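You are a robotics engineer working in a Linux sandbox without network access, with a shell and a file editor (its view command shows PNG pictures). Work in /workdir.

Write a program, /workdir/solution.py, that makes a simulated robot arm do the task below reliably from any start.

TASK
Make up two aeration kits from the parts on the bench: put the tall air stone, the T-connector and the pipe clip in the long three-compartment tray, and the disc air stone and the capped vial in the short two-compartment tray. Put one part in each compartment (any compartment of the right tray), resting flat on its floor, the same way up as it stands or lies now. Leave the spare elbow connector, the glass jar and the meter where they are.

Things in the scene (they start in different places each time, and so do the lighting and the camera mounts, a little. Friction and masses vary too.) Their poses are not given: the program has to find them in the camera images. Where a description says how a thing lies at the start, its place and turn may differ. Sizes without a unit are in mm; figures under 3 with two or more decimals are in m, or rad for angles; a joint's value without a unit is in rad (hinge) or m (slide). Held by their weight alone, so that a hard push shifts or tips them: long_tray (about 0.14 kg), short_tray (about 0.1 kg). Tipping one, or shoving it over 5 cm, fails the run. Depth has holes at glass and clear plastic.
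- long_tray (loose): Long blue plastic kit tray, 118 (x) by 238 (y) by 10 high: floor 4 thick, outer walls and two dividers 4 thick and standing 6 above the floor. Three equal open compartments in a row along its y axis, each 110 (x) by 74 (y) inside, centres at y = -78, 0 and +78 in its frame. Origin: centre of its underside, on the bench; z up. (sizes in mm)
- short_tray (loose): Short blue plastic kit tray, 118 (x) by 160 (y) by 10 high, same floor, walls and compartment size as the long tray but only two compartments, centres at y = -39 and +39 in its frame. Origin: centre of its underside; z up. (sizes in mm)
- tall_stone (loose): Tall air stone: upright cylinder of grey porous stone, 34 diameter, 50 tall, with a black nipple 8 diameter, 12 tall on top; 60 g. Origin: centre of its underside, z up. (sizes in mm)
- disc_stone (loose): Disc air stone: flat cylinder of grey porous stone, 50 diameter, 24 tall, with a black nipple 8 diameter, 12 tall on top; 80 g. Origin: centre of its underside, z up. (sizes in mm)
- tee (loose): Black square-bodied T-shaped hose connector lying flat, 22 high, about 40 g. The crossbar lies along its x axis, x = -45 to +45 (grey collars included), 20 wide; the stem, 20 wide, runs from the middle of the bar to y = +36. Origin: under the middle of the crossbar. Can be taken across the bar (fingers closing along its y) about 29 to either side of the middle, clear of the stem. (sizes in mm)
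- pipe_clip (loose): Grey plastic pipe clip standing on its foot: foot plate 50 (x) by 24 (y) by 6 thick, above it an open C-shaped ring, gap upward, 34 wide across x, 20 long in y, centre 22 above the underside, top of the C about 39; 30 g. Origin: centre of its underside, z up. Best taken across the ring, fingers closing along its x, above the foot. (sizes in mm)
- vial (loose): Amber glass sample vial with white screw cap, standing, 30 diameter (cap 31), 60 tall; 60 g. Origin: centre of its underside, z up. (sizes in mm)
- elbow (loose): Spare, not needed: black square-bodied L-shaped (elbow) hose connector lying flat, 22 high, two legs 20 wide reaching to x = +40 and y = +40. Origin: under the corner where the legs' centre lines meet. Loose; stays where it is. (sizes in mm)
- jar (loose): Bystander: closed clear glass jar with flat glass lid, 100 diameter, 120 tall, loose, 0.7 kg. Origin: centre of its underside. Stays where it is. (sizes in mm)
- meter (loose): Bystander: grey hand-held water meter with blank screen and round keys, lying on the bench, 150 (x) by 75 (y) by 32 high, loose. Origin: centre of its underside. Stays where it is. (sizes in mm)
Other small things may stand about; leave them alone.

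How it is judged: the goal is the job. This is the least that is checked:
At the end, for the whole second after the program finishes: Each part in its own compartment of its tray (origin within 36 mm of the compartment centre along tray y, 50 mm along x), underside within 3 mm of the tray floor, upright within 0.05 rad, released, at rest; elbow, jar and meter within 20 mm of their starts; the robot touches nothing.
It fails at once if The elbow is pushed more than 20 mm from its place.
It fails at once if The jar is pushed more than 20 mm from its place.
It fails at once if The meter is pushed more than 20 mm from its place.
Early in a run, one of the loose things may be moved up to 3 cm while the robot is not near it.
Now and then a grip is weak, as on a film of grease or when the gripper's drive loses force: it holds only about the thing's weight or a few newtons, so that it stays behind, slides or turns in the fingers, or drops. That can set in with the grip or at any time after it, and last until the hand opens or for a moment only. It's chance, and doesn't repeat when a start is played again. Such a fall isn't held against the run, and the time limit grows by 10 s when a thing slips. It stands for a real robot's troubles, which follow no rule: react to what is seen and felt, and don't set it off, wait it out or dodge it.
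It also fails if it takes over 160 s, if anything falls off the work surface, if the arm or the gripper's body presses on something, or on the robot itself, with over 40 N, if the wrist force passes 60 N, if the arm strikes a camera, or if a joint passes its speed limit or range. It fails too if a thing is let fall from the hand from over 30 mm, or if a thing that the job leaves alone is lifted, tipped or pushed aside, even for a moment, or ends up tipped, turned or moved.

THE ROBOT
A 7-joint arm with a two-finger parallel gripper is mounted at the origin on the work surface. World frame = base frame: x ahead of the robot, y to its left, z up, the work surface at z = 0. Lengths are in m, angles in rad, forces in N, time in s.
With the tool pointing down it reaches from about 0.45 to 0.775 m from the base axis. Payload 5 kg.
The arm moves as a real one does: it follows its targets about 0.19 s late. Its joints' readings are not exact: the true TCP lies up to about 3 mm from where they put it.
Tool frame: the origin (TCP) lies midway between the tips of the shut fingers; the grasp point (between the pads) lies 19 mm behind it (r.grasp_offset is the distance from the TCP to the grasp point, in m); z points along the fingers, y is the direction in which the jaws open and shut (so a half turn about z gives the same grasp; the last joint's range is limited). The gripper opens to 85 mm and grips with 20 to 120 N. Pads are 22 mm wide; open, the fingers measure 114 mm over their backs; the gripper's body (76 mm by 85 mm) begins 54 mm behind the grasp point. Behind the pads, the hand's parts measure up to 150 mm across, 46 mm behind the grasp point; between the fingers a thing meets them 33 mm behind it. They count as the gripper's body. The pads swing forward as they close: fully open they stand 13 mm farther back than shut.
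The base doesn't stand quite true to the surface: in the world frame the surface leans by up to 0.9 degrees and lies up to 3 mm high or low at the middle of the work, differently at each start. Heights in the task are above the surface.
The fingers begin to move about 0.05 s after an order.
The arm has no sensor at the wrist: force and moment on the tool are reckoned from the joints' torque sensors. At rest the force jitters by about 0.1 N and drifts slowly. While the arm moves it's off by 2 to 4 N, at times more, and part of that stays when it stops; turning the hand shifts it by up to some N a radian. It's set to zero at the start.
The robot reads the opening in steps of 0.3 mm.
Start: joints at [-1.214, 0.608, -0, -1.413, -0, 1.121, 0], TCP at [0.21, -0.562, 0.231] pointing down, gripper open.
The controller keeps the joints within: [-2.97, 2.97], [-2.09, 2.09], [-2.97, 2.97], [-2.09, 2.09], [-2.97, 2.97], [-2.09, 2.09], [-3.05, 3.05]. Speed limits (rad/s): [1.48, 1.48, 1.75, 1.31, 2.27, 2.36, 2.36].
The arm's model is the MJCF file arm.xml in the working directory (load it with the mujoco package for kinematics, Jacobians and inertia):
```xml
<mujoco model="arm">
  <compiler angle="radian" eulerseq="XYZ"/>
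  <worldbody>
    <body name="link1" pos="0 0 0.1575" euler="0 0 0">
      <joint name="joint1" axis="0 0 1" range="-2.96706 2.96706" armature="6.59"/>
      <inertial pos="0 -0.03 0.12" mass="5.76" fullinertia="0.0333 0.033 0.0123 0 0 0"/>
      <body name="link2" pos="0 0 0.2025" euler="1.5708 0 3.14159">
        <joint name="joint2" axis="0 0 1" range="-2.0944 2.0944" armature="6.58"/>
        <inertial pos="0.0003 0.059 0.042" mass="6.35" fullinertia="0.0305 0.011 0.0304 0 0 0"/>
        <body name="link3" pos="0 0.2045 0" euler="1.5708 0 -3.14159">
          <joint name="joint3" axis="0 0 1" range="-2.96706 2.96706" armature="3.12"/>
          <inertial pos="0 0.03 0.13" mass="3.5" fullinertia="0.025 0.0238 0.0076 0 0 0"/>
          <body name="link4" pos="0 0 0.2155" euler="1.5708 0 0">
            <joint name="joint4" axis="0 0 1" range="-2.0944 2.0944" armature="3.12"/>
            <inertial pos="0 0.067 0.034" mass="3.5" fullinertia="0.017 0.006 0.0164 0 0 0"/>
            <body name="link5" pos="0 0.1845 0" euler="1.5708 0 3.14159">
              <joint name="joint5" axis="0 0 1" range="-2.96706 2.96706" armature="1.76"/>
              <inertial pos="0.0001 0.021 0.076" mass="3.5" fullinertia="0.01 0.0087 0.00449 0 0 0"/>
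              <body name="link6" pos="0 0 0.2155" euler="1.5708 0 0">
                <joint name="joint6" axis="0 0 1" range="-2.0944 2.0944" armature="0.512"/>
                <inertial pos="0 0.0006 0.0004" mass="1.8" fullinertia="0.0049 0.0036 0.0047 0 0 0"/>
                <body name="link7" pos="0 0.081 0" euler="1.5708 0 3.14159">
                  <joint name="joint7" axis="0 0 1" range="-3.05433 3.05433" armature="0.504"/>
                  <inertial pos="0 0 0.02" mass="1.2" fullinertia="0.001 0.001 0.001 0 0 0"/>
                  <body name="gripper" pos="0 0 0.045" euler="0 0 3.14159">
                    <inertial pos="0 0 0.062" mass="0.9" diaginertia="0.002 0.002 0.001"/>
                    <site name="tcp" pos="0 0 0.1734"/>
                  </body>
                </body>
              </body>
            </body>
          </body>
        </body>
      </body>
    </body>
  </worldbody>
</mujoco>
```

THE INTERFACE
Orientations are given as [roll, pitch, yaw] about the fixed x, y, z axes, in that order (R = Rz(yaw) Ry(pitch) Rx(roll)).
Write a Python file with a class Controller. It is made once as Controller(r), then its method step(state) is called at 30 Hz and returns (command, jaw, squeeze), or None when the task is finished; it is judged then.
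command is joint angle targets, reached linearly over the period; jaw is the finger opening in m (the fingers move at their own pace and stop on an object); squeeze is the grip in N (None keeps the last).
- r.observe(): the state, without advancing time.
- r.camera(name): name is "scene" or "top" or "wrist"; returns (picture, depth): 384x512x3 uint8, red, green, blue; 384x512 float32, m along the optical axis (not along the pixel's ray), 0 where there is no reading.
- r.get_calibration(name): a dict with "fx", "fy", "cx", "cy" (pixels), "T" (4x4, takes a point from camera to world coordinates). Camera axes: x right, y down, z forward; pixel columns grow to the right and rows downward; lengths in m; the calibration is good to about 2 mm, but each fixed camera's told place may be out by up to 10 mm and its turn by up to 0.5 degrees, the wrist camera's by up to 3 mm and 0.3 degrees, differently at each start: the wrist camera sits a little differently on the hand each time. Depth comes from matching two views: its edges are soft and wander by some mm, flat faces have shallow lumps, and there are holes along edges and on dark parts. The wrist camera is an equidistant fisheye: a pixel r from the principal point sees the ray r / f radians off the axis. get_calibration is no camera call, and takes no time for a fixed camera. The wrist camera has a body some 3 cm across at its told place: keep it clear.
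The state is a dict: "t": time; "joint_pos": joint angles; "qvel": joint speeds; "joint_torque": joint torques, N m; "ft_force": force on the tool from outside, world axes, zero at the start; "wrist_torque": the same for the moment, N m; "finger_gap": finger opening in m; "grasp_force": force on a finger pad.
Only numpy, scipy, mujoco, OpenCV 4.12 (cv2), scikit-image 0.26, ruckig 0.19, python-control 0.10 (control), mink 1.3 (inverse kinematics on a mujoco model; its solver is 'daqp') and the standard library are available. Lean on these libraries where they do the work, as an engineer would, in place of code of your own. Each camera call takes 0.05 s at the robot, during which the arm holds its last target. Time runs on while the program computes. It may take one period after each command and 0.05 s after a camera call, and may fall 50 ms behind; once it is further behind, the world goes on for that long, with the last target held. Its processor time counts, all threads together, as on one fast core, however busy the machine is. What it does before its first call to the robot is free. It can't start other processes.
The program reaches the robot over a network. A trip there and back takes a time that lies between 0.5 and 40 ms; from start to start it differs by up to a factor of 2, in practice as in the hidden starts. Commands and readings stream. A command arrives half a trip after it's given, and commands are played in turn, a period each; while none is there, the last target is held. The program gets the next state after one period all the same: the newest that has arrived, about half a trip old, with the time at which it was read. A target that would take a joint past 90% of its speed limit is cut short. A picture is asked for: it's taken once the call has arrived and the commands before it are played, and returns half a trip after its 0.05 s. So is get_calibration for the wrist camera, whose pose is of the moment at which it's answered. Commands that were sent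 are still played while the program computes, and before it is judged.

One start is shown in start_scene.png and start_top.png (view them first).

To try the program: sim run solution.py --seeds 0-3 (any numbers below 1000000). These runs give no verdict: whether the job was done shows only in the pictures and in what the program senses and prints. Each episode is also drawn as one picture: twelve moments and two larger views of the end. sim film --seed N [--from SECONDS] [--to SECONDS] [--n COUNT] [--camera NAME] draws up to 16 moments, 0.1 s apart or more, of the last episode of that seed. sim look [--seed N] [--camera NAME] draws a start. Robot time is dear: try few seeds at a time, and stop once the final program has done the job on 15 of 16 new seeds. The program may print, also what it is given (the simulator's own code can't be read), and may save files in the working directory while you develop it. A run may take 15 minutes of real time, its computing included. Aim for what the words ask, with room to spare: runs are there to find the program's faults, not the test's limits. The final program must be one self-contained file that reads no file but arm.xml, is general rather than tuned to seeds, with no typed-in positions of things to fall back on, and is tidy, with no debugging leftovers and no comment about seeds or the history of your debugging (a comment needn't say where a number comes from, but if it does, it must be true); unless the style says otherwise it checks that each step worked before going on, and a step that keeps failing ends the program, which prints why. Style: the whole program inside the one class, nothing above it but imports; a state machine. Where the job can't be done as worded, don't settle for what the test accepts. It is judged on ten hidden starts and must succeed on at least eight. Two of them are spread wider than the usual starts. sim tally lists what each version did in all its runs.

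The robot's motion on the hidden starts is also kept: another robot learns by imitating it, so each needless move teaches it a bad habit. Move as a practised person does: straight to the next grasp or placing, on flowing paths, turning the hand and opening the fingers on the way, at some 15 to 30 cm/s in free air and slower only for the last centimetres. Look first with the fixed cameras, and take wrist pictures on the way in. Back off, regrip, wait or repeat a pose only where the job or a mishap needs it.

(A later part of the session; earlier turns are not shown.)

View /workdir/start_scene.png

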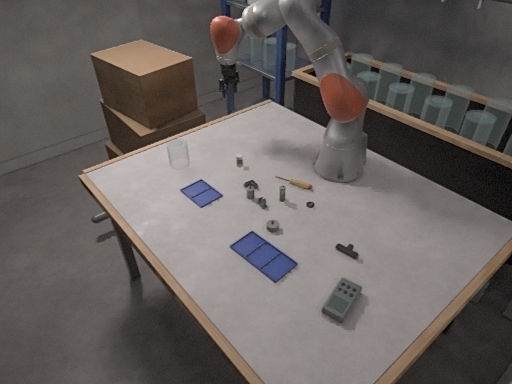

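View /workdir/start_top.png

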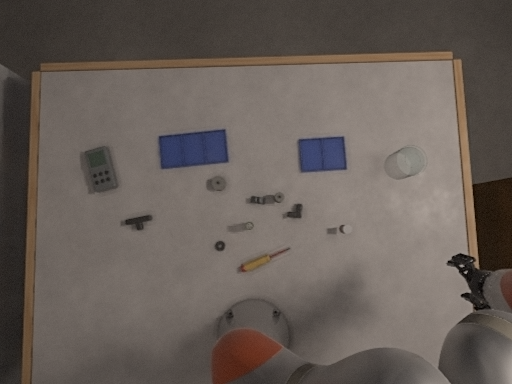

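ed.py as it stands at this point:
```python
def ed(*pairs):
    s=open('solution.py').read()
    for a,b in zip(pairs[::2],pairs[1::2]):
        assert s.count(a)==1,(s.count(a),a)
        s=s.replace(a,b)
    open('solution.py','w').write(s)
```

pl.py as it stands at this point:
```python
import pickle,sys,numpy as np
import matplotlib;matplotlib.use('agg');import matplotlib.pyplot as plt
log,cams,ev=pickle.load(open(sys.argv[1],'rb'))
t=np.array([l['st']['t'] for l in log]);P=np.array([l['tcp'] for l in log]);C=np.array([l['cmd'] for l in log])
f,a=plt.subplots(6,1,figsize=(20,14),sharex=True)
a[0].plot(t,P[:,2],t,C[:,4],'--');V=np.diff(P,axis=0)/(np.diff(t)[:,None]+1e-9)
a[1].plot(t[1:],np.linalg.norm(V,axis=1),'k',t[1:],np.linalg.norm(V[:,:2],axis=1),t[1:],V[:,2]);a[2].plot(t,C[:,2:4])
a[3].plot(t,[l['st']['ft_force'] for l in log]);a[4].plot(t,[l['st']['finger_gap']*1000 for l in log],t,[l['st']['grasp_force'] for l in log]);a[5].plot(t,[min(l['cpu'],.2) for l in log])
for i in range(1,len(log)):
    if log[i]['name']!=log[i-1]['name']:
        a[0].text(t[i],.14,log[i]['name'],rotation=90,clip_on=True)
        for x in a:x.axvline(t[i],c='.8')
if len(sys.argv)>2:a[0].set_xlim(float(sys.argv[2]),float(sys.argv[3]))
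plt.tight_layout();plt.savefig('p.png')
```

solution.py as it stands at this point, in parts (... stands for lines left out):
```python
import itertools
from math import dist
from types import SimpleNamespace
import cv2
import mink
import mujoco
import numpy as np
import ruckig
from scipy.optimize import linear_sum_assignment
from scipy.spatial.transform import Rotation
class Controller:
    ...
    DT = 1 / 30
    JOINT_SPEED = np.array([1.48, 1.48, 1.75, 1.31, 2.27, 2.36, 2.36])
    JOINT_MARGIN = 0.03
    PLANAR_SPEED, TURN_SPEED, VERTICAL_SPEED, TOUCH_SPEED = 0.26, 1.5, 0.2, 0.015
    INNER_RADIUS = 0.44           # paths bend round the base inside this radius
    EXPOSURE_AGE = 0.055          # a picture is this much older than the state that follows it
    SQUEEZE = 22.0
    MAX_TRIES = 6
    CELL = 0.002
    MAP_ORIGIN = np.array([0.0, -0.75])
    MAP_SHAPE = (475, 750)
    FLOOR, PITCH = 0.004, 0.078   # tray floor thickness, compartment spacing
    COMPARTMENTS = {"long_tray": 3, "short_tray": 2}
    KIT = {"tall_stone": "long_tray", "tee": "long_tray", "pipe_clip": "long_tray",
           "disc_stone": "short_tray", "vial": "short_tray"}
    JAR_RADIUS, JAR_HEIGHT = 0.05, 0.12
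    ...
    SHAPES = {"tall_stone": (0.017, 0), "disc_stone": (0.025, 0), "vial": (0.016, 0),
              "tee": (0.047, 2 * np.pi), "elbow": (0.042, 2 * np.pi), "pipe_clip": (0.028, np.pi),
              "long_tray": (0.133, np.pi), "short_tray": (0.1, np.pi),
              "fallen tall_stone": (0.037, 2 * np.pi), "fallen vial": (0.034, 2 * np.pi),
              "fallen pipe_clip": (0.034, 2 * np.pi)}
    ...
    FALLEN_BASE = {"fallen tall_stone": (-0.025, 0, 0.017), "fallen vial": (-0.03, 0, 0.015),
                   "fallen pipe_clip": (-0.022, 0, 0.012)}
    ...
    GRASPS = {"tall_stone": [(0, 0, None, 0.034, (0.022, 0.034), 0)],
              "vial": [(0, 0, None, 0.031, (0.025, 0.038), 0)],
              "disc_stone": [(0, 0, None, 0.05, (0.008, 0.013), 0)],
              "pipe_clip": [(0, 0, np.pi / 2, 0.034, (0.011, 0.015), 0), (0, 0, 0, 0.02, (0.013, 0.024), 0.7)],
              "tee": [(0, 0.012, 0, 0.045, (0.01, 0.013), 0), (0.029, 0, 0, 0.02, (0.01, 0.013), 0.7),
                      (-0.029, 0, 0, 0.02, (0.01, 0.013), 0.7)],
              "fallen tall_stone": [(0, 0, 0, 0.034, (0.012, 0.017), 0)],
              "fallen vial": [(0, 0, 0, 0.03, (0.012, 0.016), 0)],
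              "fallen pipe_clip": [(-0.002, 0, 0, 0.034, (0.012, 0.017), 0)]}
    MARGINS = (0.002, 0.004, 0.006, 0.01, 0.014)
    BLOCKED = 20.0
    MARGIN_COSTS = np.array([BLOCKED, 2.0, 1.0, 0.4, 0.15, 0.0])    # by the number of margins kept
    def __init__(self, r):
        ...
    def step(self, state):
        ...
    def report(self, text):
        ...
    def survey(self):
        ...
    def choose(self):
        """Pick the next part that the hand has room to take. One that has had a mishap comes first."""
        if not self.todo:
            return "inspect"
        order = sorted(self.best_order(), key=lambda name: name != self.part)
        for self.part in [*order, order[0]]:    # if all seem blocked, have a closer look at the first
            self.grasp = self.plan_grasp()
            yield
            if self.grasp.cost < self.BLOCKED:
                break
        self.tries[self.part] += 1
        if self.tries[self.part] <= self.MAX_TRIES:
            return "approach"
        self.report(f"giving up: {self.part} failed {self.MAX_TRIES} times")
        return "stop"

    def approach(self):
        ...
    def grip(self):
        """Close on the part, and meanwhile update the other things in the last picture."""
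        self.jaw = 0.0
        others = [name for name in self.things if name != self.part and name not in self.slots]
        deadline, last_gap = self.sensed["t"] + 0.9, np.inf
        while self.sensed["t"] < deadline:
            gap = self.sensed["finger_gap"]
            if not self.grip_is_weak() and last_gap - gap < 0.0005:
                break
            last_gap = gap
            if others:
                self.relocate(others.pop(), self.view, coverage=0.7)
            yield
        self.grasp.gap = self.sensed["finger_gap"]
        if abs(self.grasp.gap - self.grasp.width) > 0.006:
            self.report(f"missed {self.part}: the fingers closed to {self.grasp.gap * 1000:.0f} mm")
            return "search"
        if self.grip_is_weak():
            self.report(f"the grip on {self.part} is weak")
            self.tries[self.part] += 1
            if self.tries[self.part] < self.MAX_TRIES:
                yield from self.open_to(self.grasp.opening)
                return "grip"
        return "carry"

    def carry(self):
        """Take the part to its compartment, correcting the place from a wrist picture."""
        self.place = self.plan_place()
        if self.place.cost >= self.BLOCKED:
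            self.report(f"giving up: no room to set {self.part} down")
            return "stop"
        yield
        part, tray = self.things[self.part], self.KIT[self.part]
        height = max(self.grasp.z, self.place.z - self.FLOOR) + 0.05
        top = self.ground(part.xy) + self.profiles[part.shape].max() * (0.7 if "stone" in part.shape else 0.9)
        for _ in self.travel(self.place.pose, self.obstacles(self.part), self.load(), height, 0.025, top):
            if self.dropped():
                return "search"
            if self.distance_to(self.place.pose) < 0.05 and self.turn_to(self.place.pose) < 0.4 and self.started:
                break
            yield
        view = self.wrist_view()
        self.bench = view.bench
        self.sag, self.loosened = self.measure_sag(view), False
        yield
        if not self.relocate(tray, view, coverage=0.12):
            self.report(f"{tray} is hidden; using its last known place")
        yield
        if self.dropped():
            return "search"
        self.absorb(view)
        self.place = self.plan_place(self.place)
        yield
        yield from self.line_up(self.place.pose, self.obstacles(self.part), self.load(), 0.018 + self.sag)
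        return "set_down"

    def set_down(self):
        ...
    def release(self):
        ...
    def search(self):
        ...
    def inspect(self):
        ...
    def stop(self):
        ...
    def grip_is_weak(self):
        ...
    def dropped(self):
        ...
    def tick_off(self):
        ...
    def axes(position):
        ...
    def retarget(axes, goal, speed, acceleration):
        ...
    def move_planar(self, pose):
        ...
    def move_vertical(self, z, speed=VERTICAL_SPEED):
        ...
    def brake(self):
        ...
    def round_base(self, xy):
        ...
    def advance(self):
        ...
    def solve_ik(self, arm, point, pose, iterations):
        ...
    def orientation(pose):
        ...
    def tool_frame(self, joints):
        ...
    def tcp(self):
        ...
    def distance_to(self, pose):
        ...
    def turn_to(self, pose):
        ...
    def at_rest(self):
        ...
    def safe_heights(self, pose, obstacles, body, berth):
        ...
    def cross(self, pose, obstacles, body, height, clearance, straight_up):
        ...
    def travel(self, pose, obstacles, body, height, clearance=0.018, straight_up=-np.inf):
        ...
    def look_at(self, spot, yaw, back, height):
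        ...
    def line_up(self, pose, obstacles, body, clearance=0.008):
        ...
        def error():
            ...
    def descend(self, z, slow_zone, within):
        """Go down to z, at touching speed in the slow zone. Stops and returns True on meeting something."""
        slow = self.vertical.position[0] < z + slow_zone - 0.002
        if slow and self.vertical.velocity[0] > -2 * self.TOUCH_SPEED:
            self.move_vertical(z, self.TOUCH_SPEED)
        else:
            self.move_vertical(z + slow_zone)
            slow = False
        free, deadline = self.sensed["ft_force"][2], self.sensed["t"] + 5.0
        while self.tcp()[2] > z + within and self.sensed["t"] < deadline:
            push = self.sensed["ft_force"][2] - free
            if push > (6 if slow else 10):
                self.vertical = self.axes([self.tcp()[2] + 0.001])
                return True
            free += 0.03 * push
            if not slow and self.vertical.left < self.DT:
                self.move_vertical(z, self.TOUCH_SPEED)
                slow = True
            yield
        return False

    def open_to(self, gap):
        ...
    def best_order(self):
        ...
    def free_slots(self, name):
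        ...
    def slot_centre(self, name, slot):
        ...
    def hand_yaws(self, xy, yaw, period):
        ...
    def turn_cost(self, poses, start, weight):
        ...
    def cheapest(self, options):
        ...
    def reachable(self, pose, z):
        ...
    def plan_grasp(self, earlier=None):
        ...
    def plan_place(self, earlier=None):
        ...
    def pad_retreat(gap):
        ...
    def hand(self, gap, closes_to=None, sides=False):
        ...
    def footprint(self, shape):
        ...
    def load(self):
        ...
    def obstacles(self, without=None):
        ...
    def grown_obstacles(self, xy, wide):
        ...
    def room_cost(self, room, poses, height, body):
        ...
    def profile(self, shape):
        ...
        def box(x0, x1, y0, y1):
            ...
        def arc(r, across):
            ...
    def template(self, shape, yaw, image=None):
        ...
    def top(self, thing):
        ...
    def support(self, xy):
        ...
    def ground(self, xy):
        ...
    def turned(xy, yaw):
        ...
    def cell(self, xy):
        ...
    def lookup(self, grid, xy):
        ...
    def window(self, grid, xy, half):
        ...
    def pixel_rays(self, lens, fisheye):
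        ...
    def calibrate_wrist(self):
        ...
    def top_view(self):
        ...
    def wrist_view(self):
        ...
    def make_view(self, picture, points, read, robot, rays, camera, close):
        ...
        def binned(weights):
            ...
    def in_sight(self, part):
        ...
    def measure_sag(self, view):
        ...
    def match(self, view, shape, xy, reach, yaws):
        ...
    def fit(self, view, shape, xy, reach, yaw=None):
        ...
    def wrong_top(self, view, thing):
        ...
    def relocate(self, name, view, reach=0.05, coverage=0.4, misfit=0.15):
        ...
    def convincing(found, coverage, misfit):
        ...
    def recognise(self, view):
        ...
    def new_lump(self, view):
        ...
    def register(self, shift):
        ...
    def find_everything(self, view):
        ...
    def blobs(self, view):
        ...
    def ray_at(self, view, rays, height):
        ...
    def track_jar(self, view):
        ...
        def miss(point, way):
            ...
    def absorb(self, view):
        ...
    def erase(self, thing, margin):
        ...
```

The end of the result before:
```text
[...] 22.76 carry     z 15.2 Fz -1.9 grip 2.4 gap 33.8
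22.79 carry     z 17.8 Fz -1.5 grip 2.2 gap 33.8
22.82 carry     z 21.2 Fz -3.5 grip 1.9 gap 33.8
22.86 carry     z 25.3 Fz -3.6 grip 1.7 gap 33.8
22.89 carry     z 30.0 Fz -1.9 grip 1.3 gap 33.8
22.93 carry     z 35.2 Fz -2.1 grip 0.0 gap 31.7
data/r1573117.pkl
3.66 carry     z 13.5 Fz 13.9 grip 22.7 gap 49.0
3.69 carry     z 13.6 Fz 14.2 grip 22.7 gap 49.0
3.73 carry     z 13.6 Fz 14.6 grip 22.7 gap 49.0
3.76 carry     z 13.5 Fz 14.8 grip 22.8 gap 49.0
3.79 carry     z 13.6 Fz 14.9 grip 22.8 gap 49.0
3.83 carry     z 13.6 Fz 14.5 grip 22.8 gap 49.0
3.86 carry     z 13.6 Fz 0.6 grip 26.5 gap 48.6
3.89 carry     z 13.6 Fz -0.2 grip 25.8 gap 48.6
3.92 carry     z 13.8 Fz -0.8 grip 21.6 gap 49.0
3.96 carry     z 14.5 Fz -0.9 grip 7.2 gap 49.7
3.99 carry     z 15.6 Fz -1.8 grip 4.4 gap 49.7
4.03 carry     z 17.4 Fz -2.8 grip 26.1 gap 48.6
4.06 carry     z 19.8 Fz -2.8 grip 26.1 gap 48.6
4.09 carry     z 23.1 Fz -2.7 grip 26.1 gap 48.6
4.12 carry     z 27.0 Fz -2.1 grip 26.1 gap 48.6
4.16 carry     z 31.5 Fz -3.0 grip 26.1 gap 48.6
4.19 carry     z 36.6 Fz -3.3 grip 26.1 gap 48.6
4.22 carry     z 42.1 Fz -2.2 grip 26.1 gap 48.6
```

```bash
cd /workdir; python - <<'E'
from ed import ed
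ed('''        if self.grip_is_weak():
            self.report(f"the grip on {self.part} is weak")
            self.tries[self.part] += 1
            if self.tries[self.part] < self.MAX_TRIES:
                yield from self.open_to(self.grasp.opening)
                return "grip"
        return "carry"
''','''        return "carry"

    def regrip(self):
        """The grip gave way as the lift began: let go, come down again and take a fresh hold."""
        self.report(f"the grip on {self.part} is weak")
        self.tries[self.part] += 1
        self.jaw = self.grasp.opening
        self.move_planar(self.grasp.pose)
        if (yield from self.descend(self.grasp.z, 0.0, np.inf)):
            return "search"
        return "grip"
''')
ed('''        if (yield from self.descend(self.grasp.z, 0.0, np.inf)):
            return "search"
        return "grip"
''','''        self.move_vertical(self.grasp.z)
        while self.vertical.left > 0 or self.tcp()[2] > self.grasp.z + 0.002 or self.sensed["finger_gap"] < self.jaw - 0.004:
            yield
        return "grip"
''')
ed('''        self.move_vertical(self.grasp.z)
        while self.vertical.left > 0 or self.tcp()[2] > self.grasp.z + 0.002 or self.sensed["finger_gap"] < self.jaw - 0.004:
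            yield
        return "grip"
''','''        self.move_vertical(self.grasp.z)
        yield from self.open_to(self.grasp.opening)
        while self.vertical.left > 0.25:
            yield
        return "search" if (yield from self.descend(self.grasp.z, 0.0, 0.002)) else "grip"
''','''        self.tries[self.part] += 1
        self.jaw = self.grasp.opening
''','''        self.tries[self.part] += 1
''',
'''        for _ in self.travel(self.place.pose, self.obstacles(self.part), self.load(), height, 0.025, top):
            if self.dropped():
                return "search"
''','''        weak = 0
        for _ in self.travel(self.place.pose, self.obstacles(self.part), self.load(), height, 0.025, top):
            if self.dropped():
                return "search"
            weak = weak + 1 if self.grip_is_weak() else 0
            if weak >= 3 and self.tcp()[2] < self.grasp.z + 0.004 and self.tries[self.part] < self.MAX_TRIES:
                return "regrip"
''',
'''        slow = self.vertical.position[0] < z + slow_zone - 0.002
        if slow and self.vertical.velocity[0] > -2 * self.TOUCH_SPEED:
            self.move_vertical(z, self.TOUCH_SPEED)
        else:
            self.move_vertical(z + slow_zone)
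            slow = False
''','''        slow = z < self.vertical.position[0] < z + slow_zone and abs(self.vertical.velocity[0]) < 2 * self.TOUCH_SPEED
        if slow:
            self.move_vertical(z, self.TOUCH_SPEED)
        else:
            self.move_vertical(z + slow_zone)
''')
E
cat > tip.py <<'E'

_Base2 = Controller
class Controller(_Base2):
    _tipped=()
    def carry(s):
        if s.part in ('vial','tall_stone','pipe_clip') and s.part not in s._tipped and s.grasp.pose[3]==0 and s.grasp.shape==s.part:
            s._tipped+=(s.part,)
            s.move_vertical(s.grasp.z+.012)
            for _ in range(10): yield
            p=s.grasp.pose.copy()
            if s.part=='pipe_clip': p[3]=-.85
            else:
                for k in range(30):
                    q=p.copy();q[2]=np.arctan2(p[1],p[0])+np.random.uniform(-1.6,1.6);q[3]=np.random.choice([-.6,.6])
                    if s.reachable(q,s.grasp.z) and s.room_cost(s.grown_obstacles(q[:2],True),q[None],.03,s.hand(.06,sides=True))[0]<1:p=q;break
            s.move_planar(p)
            while not s.at_rest(): yield
            print('     TIP',s.part,np.round(p,2))
            yield from s.open_to(s.grasp.width+.02)
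            for _ in range(10): yield
            return 'search'
        return (yield from super().carry())
E
cat > gotip.sh <<'E'
cd /workdir; cat solution.py tail.py tip.py > dbgtip.py; sim run dbgtip.py --seeds $1
E
bash gotip.sh 3,6
```

```text
seed 3: ran (75.8 s, 1.64 s of it while the program computed)
  peaks (forces smoothed over 0.04 s; joint_speed as a share of its limit): {'wrist_N': 41.27, 'joint_speed': 0.88}
  printed:
         TIP pipe_clip [ 0.39 -0.34 -1.12 -0.85]
         6.67 weak=True carry F 6.6 gap 36.2 z 0.003
         7.10 weak=False search F 2.1 gap 53.8 z 0.002
         9.30 fit search long_tray d=[-0.5 -2.7] dyaw=-0.01 mis 0.098 cov 0.11
         9.30 fit search pipe_clip d=[-10.  -31.8] dyaw=0.00 mis 1.181 cov 0.85
         9.30 fit search fallen pipe_clip d=[-39.   40.7] dyaw=0.00 mis 1.445 cov 1.00
         9.30 fit search pipe_clip d=[32.1  6.7] dyaw=0.00 mis 0.379 cov 0.91
         9.30 fit search fallen pipe_clip d=[-27.7  39.4] dyaw=0.00 mis 0.987 cov 1.00
         9.30 fit search pipe_clip d=[ 1.8 -3.8] dyaw=0.00 mis 0.382 cov 0.90
         9.30 fit search fallen pipe_clip d=[-3.4  9.2] dyaw=0.00 mis 0.135 cov 0.97
         9.30 fit search fallen pipe_clip d=[25.  13.2] dyaw=0.00 mis 0.462 cov 0.56
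         10.07 fit search long_tray d=[ 0.9 -1.4] dyaw=-0.04 mis 0.102 cov 0.12
         10.07 fit search pipe_clip d=[ -8.6 -32.4] dyaw=0.00 mis 1.250 cov 0.74
         10.07 fit search fallen pipe_clip d=[-40.2  39.3] dyaw=0.00 mis 1.383 cov 1.00
         10.07 fit search pipe_clip d=[33.3  6.8] dyaw=0.00 mis 0.328 cov 0.91
         10.07 fit search fallen pipe_clip d=[-30.4  38.5] dyaw=0.00 mis 0.987 cov 1.00
         10.07 fit search pipe_clip d=[ 2.3 -3. ] dyaw=0.00 mis 0.368 cov 0.86
         10.07 fit search fallen pipe_clip d=[-2.9  9.6] dyaw=0.00 mis 0.134 cov 0.96
         10.07 fit search fallen pipe_clip d=[ -1.8 -22.5] dyaw=0.00 mis 0.486 cov 0.63
         10.60 fit approach fallen pipe_clip d=[-0.1  0.3] dyaw=0.01 mis 0.138 cov 0.97
         grip pipe_clip cost 3.02 gap 33.5 w 34 F 25
         down cost 2.01 sag 0.0 dz 1.4 Fz 1.8
         17.88 fit search long_tray d=[-0.2 -0.6] dyaw=-0.00 mis 0.024 cov 0.94
         17.88 fit search fallen pipe_clip d=[-8.8 15.1] dyaw=0.00 mis 0.325 cov 0.62
         17.88 fit search pipe_clip d=[ 4.  -0.4] dyaw=0.00 mis 0.420 cov 0.90
         17.88 fit search fallen pipe_clip d=[-9.9 -0.4] dyaw=0.00 mis 0.145 cov 0.98
         18.53 fit search long_tray d=[ 0. -0.] dyaw=-0.00 mis 0.024 cov 0.95
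         18.53 fit search fallen pipe_clip d=[-11.9  12.5] dyaw=0.00 mis 0.325 cov 0.63
         18.53 fit search pipe_clip d=[3.6 0. ] dyaw=0.00 mis 0.437 cov 0.90
         18.53 fit search fallen pipe_clip d=[-9.6 -0.5] dyaw=0.00 mis 0.123 cov 0.97
         grip pipe_clip cost 0.41 gap 32.8 w 34 F 23
         27.65 fit search long_tray d=[-0.2  0.5] dyaw=0.00 mis 0.025 cov 0.92
         27.65 fit search fallen pipe_clip d=[11.2  5.9] dyaw=0.00 mis 0.245 cov 0.45
         27.65 fit search pipe_clip d=[-1.2  0.9] dyaw=0.00 mis 0.050 cov 0.95
     27.86 s  pipe_clip placed
     35.03 s  disc_stone placed
         TIP vial [ 0.5  -0.19 -1.6  -0.6 ]
         39.21 weak=True carry F 0.0 gap 32.8 z 0.035
         39.64 weak=False search F 0.0 gap 51.1 z 0.035
         41.27 fit search short_tray d=[-1.   0.1] dyaw=-0.01 mis 0.031 cov 0.78
         41.27 fit search fallen vial d=[ -0.9 -11.1] dyaw=0.00 mis 0.190 cov 0.32
         41.87 fit search short_tray d=[-0.2 -0.2] dyaw=-0.00 mis 0.033 cov 0.78
         41.87 fit search fallen vial d=[ -1.5 -10.7] dyaw=0.00 mis 0.200 cov 0.32
         grip vial cost 0.07 gap 30.0 w 30 F 24
         down cost 0.07 sag 2.0 dz 9.4 Fz 14.0
         49.87 fit search short_tray d=[0.2 0.8] dyaw=-0.00 mis 0.034 cov 0.79
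         49.87 fit search fallen vial d=[-21.7  -6.6] dyaw=0.00 mis 0.194 cov 0.14
         49.87 fit search vial d=[-0.1  0.8] dyaw=0.00 mis 0.045 cov 0.99
     50.06 s  vial placed
     57.11 s  tee placed
         TIP tall_stone [ 0.48  0.11 -0.13  0.6 ]
         61.78 weak=True carry F 0.0 gap 35.5 z 0.034
         62.22 weak=False search F 0.0 gap 54.2 z 0.034
         63.85 fit search long_tray d=[0.5 0.3] dyaw=-0.00 mis 0.046 cov 0.63
         63.85 fit search fallen tall_stone d=[-2.7  0.2] dyaw=0.00 mis 0.019 cov 0.98
         63.85 fit search fallen tall_stone d=[6.9 1.6] dyaw=0.00 mis 0.372 cov 0.69
         64.52 fit search long_tray d=[ 0.2 -0. ] dyaw=0.00 mis 0.048 cov 0.64
         64.52 fit search fallen tall_stone d=[-2.4  0.1] dyaw=0.00 mis 0.018 cov 0.98
         grip tall_stone cost 0.03 gap 32.8 w 34 F 25
         73.86 fit search long_tray d=[0.2 0.2] dyaw=-0.00 mis 0.035 cov 0.72
         73.86 fit search tall_stone d=[-0.9 -0.4] dyaw=0.00 mis 0.033 cov 0.96
     73.97 s  tall_stone placed
         74.17 fit inspect pipe_clip d=[ 1.4 -0.9] dyaw=-0.00 mis 0.134 cov 0.88
     74.17 s  both kits are complete
    /workdir/data/r1600485.pkl
seed 6: stopped at 52.30 s: the force at the wrist passed 60 N (52.3 s, 0.78 s of it while the program computed)
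  peaks (forces smoothed over 0.04 s; joint_speed as a share of its limit): {'wrist_N': 63.93, 'joint_speed': 0.76}
  printed:
         TIP vial [ 0.39 -0.29  0.91  0.6 ]
         6.46 weak=True carry F 0.0 gap 32.8 z 0.040
         6.89 weak=False search F 0.0 gap 51.1 z 0.040
         8.53 fit search fallen vial d=[-12.8 -17.4] dyaw=0.00 mis 0.225 cov 0.31
         9.04 fit search fallen vial d=[-12.8 -17.8] dyaw=0.00 mis 0.225 cov 0.30
         grip vial cost 0.10 gap 29.3 w 30 F 24
         17.93 fit search short_tray d=[-0.3 -2.6] dyaw=-0.00 mis 0.029 cov 0.92
         17.93 fit search fallen vial d=[-10.9  13.8] dyaw=0.00 mis 0.172 cov 0.24
         17.93 fit search vial d=[-0.5 -0.9] dyaw=0.00 mis 0.038 cov 0.98
     18.16 s  vial placed
     24.40 s  tee placed
     31.24 s  disc_stone placed
         TIP tall_stone [0.34 0.24 1.1  0.6 ]
         35.79 weak=True carry F 0.0 gap 35.5 z 0.039
         36.23 weak=False search F 0.0 gap 54.2 z 0.039
         37.86 fit search long_tray d=[3.8 0.2] dyaw=0.00 mis 0.098 cov 0.12
         37.86 fit search fallen tall_stone d=[-0.9 -2.6] dyaw=0.00 mis 0.024 cov 0.98
         38.48 fit search long_tray d=[ 1.3 -2.2] dyaw=-0.03 mis 0.097 cov 0.11
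         38.48 fit search fallen tall_stone d=[-0.9 -2.8] dyaw=0.00 mis 0.022 cov 0.98
         grip tall_stone cost 0.42 gap 32.8 w 34 F 23
     43.73 s  long_tray is hidden; using its last known place
         47.46 fit search long_tray d=[ 1.1 -1.6] dyaw=-0.00 mis 0.033 cov 0.69
         47.46 fit search tall_stone d=[-0.4 -0.8] dyaw=0.00 mis 0.028 cov 0.96
     47.66 s  tall_stone placed
seed 3 drawn, picture: /workdir/pics/film_22_3.png
seed 6 drawn, picture: /workdir/pics/film_22_6.png
2 run
```

```bash
cd /workdir; sim film --seed 3 --from 41 --to 50 --n 16; python pl.py data/r1600485.pkl 38 75
```

View /workdir/pics/film_22_3.png

View /workdir/p.png

View /workdir/pics/film_22_6.png

```text
picture: /workdir/pics/part_0_3.png
```

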